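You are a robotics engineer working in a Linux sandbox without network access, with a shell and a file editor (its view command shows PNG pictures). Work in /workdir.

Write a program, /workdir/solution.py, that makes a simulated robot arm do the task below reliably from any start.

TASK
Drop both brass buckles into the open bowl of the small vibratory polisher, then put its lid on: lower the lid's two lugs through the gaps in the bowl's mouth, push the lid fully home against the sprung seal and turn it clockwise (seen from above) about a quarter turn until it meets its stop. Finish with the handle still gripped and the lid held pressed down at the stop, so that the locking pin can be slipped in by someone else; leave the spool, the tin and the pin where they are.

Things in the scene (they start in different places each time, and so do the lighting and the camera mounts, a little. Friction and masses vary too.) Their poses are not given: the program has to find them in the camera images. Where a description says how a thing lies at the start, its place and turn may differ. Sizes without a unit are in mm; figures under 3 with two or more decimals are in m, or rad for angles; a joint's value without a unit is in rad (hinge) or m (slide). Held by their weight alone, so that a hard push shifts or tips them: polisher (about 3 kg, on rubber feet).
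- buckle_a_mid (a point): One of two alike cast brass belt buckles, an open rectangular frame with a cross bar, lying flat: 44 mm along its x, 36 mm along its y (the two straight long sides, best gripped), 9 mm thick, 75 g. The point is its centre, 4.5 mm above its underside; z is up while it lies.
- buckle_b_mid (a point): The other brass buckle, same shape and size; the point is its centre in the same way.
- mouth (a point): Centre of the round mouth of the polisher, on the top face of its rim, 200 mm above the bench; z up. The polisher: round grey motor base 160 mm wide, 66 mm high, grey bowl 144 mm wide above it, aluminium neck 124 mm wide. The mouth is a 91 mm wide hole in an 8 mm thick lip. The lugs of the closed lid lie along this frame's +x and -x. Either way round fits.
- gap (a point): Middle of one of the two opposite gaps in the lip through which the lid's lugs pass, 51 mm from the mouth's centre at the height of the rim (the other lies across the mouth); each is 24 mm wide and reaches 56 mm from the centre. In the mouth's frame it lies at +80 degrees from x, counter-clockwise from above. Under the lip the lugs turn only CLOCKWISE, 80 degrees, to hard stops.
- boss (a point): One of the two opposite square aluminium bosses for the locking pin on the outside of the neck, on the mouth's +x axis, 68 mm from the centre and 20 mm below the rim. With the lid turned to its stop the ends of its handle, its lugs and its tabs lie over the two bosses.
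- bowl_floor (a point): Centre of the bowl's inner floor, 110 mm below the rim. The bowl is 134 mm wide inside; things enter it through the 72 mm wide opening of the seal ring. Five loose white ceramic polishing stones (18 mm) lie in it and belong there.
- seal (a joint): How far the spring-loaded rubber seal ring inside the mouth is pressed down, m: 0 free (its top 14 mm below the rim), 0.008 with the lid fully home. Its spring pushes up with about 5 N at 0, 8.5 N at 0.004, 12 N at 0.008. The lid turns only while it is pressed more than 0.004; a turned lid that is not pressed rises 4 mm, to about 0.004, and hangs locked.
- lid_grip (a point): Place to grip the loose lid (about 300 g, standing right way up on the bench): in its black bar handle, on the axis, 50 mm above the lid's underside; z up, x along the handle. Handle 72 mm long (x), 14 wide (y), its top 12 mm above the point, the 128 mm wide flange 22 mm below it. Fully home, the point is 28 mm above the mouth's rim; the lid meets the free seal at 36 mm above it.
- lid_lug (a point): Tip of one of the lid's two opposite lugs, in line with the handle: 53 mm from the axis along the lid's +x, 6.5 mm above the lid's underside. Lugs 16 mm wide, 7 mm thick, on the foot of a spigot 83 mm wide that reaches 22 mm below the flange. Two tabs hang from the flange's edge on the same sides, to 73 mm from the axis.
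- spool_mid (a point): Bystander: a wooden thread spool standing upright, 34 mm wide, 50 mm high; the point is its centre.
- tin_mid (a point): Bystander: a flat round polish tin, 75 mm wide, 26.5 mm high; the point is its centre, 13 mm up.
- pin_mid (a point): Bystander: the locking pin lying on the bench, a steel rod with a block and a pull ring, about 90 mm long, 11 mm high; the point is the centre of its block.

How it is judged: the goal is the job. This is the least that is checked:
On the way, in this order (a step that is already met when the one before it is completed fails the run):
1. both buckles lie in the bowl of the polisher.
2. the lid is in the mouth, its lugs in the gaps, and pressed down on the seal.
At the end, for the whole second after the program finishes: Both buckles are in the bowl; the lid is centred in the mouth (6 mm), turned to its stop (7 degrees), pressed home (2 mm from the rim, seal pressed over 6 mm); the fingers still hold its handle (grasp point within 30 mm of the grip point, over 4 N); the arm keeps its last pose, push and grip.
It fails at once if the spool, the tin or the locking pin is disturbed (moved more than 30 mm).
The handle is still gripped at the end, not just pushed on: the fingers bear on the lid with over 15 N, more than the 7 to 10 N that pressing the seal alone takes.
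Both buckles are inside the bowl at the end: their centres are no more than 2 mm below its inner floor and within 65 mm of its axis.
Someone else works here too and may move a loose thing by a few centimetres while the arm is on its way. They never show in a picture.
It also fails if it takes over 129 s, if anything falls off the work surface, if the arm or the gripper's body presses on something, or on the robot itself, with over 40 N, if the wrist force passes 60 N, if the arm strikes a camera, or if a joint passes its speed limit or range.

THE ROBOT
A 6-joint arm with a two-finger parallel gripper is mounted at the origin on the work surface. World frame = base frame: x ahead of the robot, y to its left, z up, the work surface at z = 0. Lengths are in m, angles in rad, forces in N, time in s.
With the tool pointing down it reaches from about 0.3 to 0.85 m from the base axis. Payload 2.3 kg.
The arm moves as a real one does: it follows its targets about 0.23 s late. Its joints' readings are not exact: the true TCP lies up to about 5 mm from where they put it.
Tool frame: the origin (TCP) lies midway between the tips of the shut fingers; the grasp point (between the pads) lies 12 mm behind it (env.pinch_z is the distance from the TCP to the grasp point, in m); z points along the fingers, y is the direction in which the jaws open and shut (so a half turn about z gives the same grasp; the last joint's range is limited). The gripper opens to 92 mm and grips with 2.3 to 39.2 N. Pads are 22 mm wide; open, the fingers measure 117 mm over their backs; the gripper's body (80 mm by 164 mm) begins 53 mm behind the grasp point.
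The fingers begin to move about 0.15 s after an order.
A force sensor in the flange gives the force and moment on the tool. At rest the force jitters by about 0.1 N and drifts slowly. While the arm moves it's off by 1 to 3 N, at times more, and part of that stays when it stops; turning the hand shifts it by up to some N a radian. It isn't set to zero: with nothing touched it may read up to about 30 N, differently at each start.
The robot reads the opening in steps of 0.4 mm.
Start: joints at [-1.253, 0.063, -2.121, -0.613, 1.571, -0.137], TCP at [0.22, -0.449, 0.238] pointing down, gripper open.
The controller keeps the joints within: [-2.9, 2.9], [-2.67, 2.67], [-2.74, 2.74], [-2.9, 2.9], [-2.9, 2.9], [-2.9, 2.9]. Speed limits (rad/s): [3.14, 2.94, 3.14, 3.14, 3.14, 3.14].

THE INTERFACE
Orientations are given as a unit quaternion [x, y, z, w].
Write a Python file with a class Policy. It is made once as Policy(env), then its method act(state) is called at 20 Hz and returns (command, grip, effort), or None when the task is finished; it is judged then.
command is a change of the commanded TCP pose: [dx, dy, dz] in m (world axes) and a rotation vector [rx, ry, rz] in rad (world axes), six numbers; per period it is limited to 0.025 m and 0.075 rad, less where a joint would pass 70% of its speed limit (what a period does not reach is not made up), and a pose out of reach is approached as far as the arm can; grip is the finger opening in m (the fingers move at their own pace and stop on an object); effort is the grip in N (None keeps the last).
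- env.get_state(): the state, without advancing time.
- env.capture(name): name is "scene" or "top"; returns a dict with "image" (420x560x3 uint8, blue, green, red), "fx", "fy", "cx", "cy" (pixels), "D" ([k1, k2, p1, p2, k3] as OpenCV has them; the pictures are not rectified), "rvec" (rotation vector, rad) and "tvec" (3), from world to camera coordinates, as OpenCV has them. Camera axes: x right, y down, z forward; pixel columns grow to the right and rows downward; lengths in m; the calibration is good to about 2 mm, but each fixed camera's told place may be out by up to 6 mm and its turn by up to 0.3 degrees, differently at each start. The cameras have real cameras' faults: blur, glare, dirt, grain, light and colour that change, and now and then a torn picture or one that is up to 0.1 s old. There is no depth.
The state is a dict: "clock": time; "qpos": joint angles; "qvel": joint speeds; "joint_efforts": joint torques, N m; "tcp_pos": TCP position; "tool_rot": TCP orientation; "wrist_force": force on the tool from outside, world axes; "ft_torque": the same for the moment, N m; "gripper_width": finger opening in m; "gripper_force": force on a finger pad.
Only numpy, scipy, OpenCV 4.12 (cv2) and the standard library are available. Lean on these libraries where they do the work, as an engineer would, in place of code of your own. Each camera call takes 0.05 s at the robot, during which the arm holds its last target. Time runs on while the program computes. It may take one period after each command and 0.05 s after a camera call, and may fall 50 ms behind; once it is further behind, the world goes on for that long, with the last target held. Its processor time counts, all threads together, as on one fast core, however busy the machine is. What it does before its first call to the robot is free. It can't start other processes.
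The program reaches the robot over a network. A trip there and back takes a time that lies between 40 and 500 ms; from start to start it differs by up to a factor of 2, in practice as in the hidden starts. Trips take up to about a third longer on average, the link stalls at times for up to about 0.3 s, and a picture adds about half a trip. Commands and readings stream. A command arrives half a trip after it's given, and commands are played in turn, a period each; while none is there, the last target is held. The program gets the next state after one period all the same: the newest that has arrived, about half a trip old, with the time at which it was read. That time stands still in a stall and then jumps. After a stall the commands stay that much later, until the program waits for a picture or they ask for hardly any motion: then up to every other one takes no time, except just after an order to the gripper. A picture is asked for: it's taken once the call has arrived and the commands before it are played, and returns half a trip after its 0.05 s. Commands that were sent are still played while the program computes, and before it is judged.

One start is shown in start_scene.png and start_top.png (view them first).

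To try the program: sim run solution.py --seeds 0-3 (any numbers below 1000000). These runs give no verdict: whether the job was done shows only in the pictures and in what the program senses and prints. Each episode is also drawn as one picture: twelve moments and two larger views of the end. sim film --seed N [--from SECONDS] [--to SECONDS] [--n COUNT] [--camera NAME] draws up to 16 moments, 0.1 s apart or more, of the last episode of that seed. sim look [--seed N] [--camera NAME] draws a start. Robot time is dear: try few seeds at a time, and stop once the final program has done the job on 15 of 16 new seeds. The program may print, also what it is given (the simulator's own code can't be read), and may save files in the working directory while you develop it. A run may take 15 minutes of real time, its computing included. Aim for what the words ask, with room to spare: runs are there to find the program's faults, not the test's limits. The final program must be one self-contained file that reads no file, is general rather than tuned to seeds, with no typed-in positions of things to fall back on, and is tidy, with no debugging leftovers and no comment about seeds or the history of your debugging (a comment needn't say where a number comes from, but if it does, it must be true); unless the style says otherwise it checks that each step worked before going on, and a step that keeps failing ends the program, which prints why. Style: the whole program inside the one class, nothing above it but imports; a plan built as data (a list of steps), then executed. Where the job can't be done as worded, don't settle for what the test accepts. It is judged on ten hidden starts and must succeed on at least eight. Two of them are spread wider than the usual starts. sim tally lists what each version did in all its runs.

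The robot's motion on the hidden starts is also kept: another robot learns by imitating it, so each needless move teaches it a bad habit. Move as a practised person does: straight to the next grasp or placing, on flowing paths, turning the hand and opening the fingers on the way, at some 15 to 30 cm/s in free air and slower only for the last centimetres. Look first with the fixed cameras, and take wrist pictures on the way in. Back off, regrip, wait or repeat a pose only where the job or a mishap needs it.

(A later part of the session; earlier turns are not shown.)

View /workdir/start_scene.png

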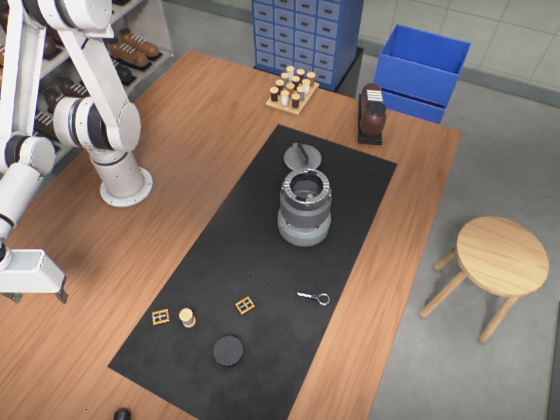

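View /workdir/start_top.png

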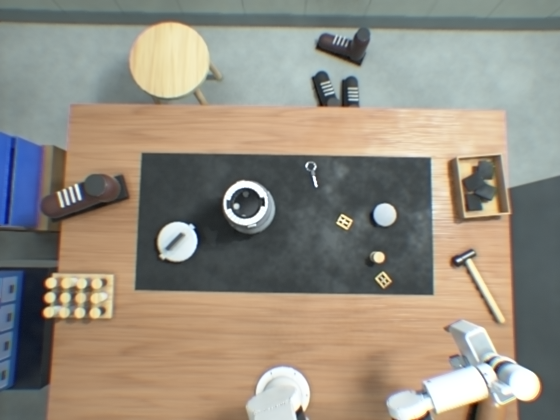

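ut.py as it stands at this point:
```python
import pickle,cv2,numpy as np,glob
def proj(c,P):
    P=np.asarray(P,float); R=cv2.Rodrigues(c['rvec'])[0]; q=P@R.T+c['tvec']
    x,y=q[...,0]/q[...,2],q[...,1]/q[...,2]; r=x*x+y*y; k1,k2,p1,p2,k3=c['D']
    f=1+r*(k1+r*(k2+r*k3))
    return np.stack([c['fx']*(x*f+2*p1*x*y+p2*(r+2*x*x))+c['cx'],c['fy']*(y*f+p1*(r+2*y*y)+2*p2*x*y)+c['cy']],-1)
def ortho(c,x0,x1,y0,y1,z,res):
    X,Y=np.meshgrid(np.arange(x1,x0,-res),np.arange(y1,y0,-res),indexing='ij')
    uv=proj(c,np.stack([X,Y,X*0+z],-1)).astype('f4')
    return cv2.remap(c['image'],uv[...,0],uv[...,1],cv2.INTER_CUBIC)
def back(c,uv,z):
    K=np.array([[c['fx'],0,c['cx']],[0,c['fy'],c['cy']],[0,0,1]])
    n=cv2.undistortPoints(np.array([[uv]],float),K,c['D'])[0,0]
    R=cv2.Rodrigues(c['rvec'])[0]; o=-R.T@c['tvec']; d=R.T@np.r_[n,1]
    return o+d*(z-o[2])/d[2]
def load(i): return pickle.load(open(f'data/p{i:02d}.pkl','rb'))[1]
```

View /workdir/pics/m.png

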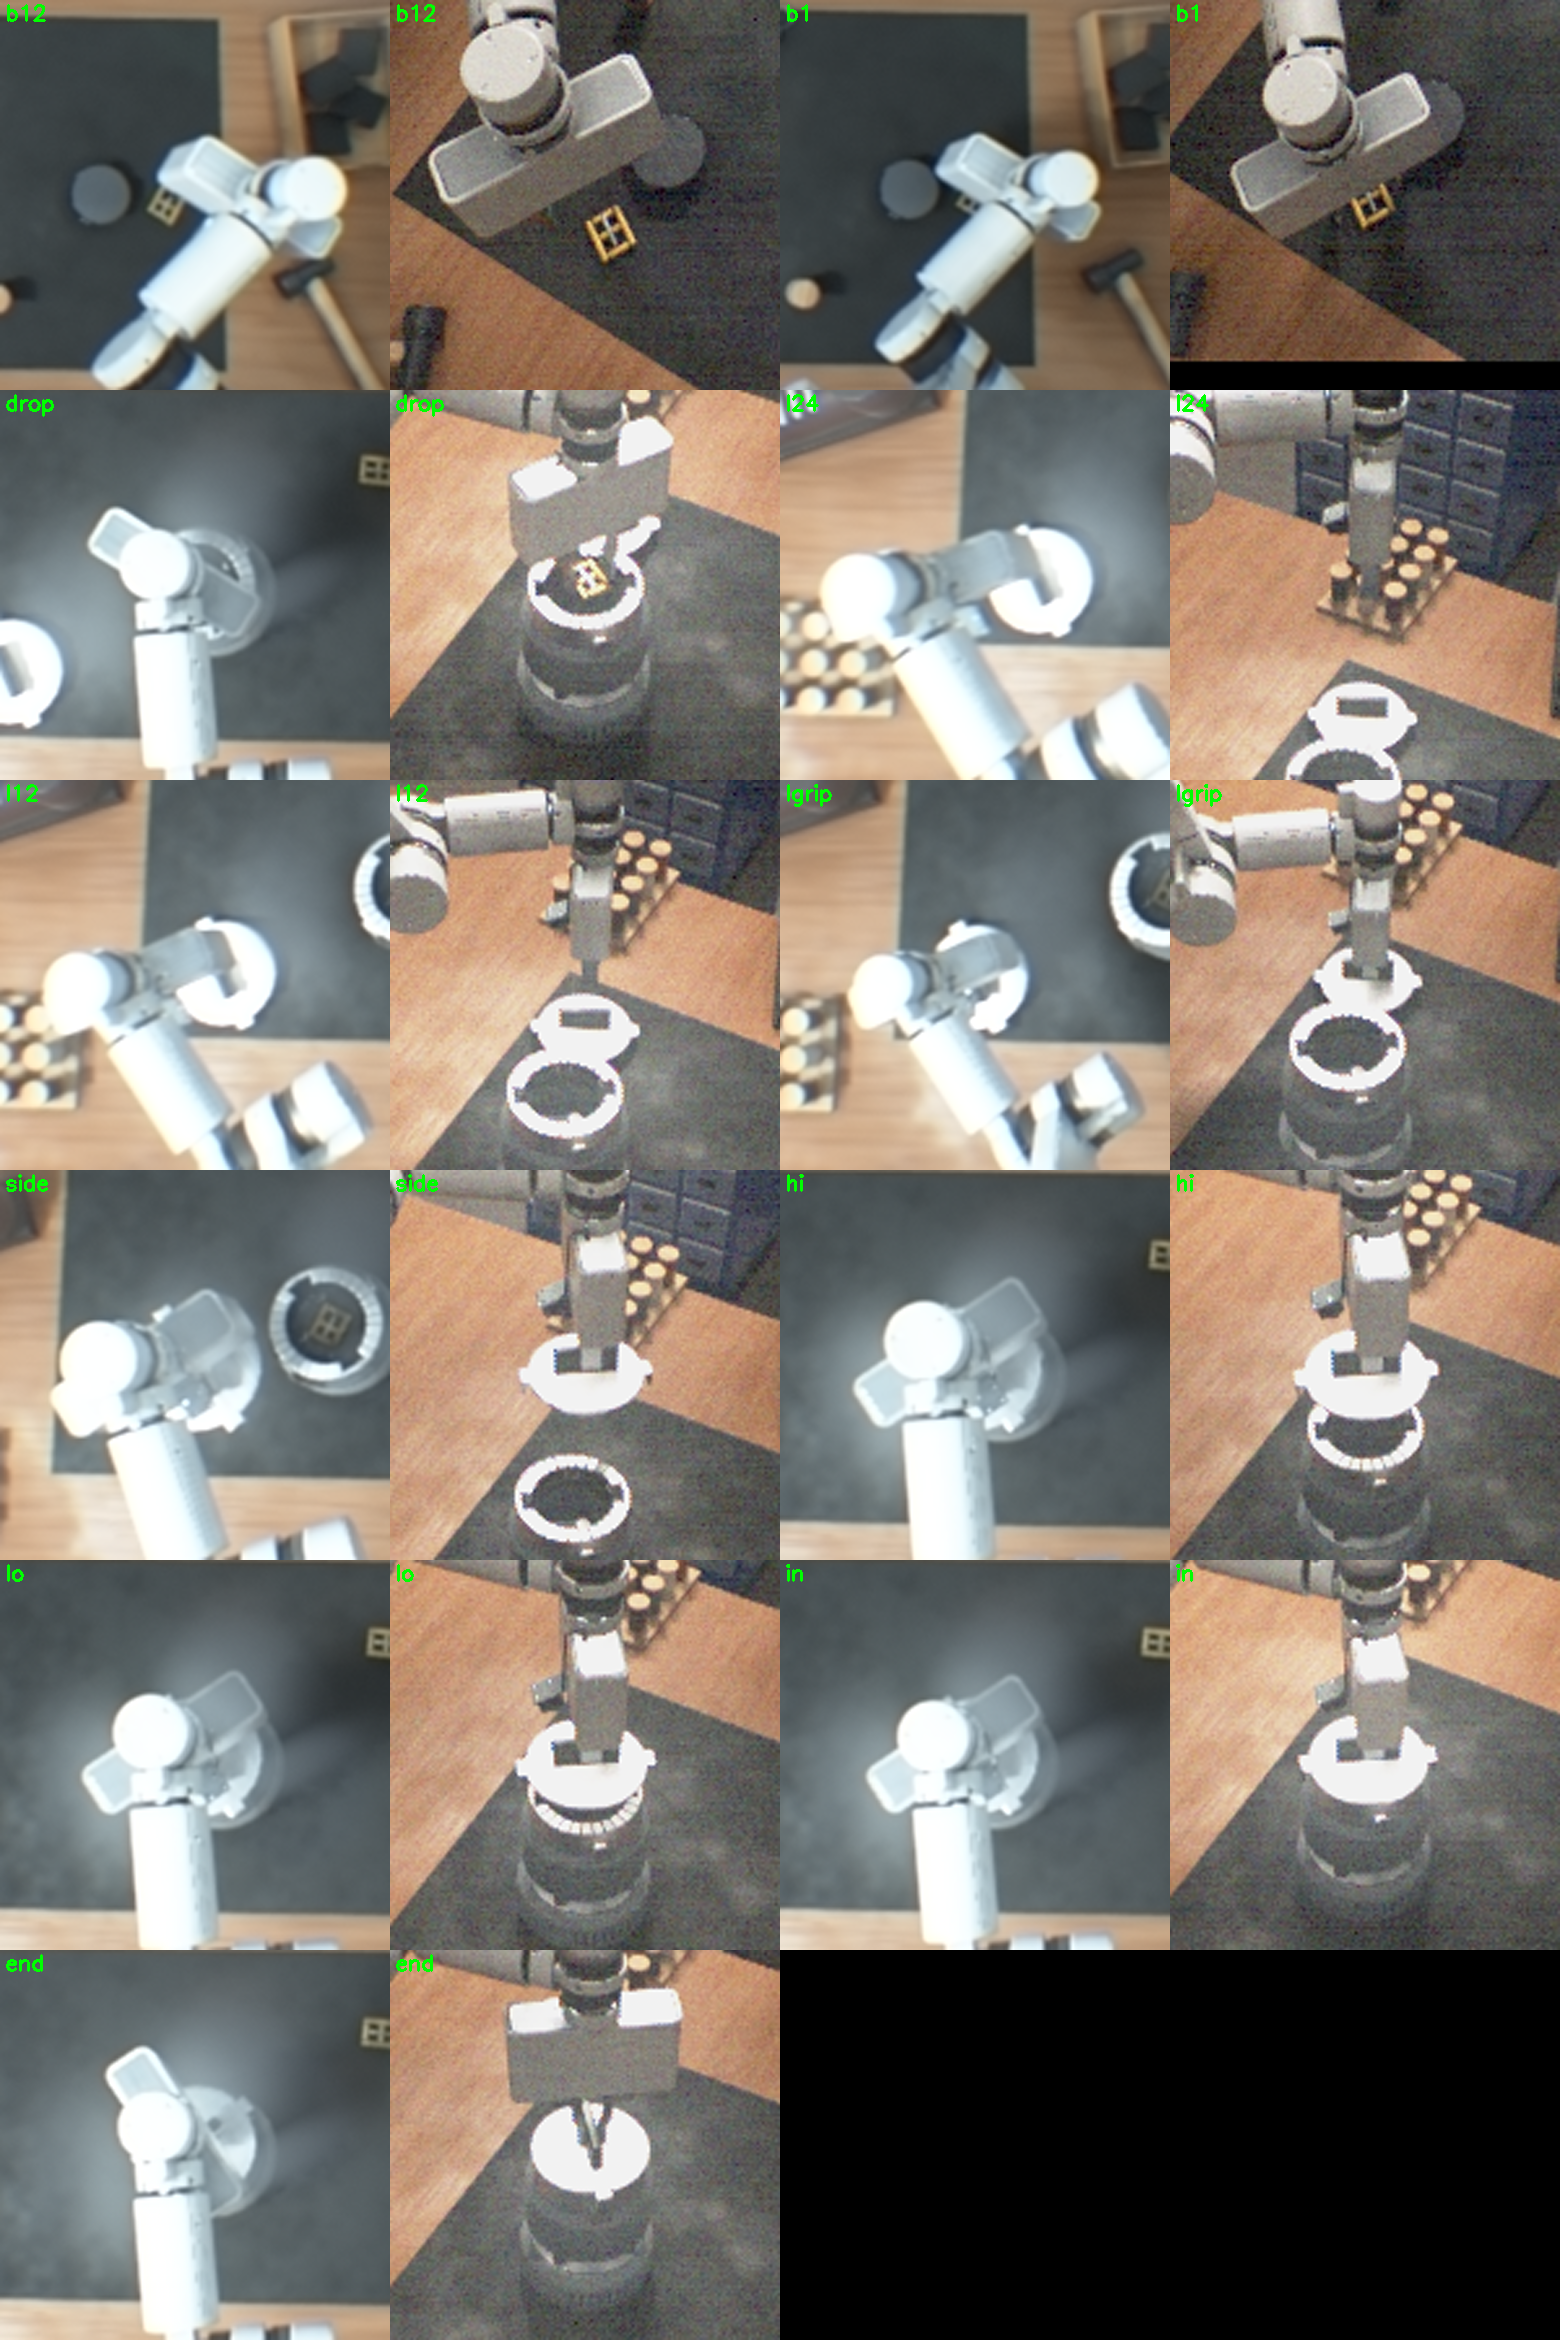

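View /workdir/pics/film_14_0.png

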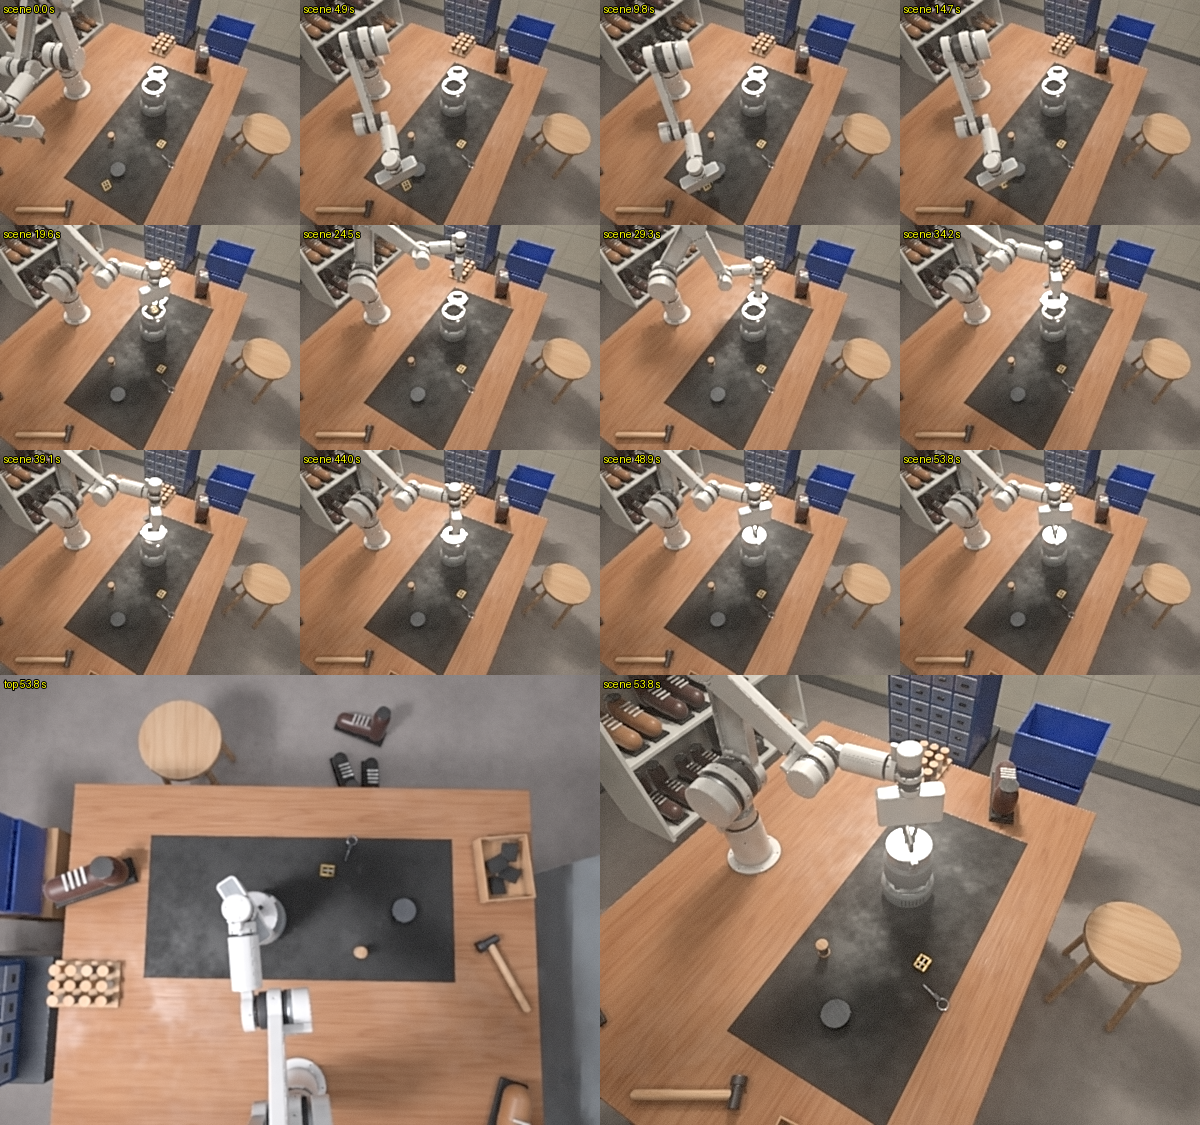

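```bash
cd /workdir; cat > lag.py <<'E'
from ut import *
from scipy.signal import lfilter
np.set_printoptions(precision=2,suppress=True,linewidth=200)
log,pics,info=pickle.load(open('data/e_5077.pkl','rb'))
print(log[0][2]['tcp_pos']*1e3,pics[0][2]['tcp_pos']*1e3,pics[0][2]['clock'],[ (l[2]['clock'],l[2]['tcp_pos']*1e3) for l in log[1:8]])
I=[i for i,l in enumerate(log) if l[0]=='carry']
c=np.array([log[i][1][:3] for i in I]); m=np.array([log[i][2]['tcp_pos'] for i in I])-[.00015,-.00047,.0008]
r=[]
for d in range(2,14):
  for t in (.01,.05,.1,.15,.2,.25):
    a=np.exp(-.05/t); f=lfilter([1-a],[1,-a],c-c[0],axis=0)+c[0]
    r.append((np.sqrt(np.mean((f[:-d]-m[d:])**2))*1e3,d,t))
print(sorted(r)[:4])
I=[i for i,l in enumerate(log) if l[0]=='carrylid']
for i in I[20:50]: print(log[i][2]['clock'],log[i][1][:3]*1e3,log[i][2]['tcp_pos']*1e3,log[i][2]['wrist_force'])
E
python3 lag.py
```

```text
[ 219.49 -448.67  237.67] [ 219.49 -448.67  237.67] 0.75 [(1.0833, array([ 219.49, -448.67,  237.66])), (1.1333, array([ 219.49, -448.67,  237.67])), (1.2, array([ 219.49, -448.67,  237.66])), (1.2583, array([ 219.49, -448.67,  237.67])), (1.3083, array([ 219.49, -448.67,  237.67])), (1.3333, array([ 219.49, -448.67,  237.67])), (1.4, array([ 219.49, -448.67,  237.67]))]
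[(np.float64(2.330776402808023), 8, 0.15), (np.float64(2.405205946167419), 9, 0.1), (np.float64(2.654712512376272), 10, 0.05), (np.float64(2.7254676368686206), 7, 0.2)]
30.15 [403.41 377.81 233.68] [402.83 376.84  94.17] [ -6.36   3.2  -21.08]
30.15 [403.41 377.81 242.92] [402.83 376.84  94.17] [ -6.36   3.2  -21.08]
30.325 [403.41 377.81 250.96] [403.7  377.47 137.41] [ -5.15   3.09 -21.05]
30.3833 [403.41 377.81 257.69] [403.91 377.62 152.83] [ -4.85   4.25 -21.49]
30.425 [403.41 377.81 263.02] [404.06 377.73 163.88] [ -4.74   3.14 -21.4 ]
30.4833 [403.41 377.81 266.88] [404.74 378.23 178.9 ] [ -5.64   3.85 -19.69]
30.525 [403.41 377.81 269.22] [405.4  378.71 187.96] [ -5.07   2.8  -19.2 ]
30.5833 [403.41 377.81 270.  ] [405.4  378.71 196.49] [ -4.6    3.18 -19.84]
30.6333 [403.82 376.8  270.  ] [404.26 377.87 201.27] [ -6.31   3.2  -21.55]
30.675 [405.04 373.79 270.  ] [403.26 377.14 205.62] [ -5.79   3.2  -21.15]
30.7167 [407.02 368.88 270.  ] [402.72 376.76 211.35] [ -6.72   3.88 -22.36]
30.7833 [409.71 362.21 270.  ] [402.87 376.86 223.22] [ -4.88   4.46 -21.27]
30.825 [413.03 353.99 270.  ] [403.26 377.15 231.41] [ -5.37   3.51 -20.15]
30.8667 [416.87 344.47 270.  ] [403.66 377.44 239.4 ] [ -5.97   3.48 -19.9 ]
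30.9333 [421.12 333.94 270.  ] [404.05 377.72 250.66] [ -5.69   3.74 -20.14]
30.9833 [425.65 322.71 270.  ] [404.14 377.79 257.41] [ -5.03   3.42 -19.58]
31.0333 [430.33 311.13 270.  ] [404.12 377.77 262.61] [ -5.53   2.93 -20.85]
31.0667 [435.   299.55 270.  ] [404.07 377.74 265.2 ] [ -5.77   3.33 -20.11]
31.1333 [439.53 288.33 270.  ] [403.83 377.46 268.2 ] [ -4.93   3.65 -19.9 ]
31.175 [443.79 277.79 270.  ] [403.86 376.62 268.82] [ -5.09   4.45 -20.64]
31.2333 [447.63 268.27 270.  ] [404.74 374.07 269.09] [ -5.12   4.68 -21.09]
31.2833 [450.95 260.05 270.  ] [406.52 370.46 269.46] [ -5.1    5.22 -20.98]
31.325 [453.64 253.39 270.  ] [408.44 366.21 269.69] [ -5.56   3.94 -20.1 ]
31.3833 [455.62 248.48 270.  ] [411.58 358.54 269.85] [ -5.5    4.56 -21.1 ]
31.4333 [456.83 245.47 270.  ] [414.69 350.53 269.87] [ -5.86   2.99 -19.42]
31.4667 [457.24 244.45 270.  ] [416.99 344.56 269.86] [ -6.61   4.46 -20.08]
31.5 [457.24 244.45 270.  ] [419.46 338.17 269.83] [ -6.73   3.9  -20.04]
31.5833 [457.24 244.45 270.  ] [426.18 320.88 269.75] [ -6.19   3.28 -20.78]
31.6333 [457.24 244.45 270.  ] [430.49 310.09 269.76] [ -5.55   3.97 -19.88]
31.6833 [457.24 244.45 270.  ] [434.86 299.37 269.86] [ -5.39   3.46 -20.41]
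```

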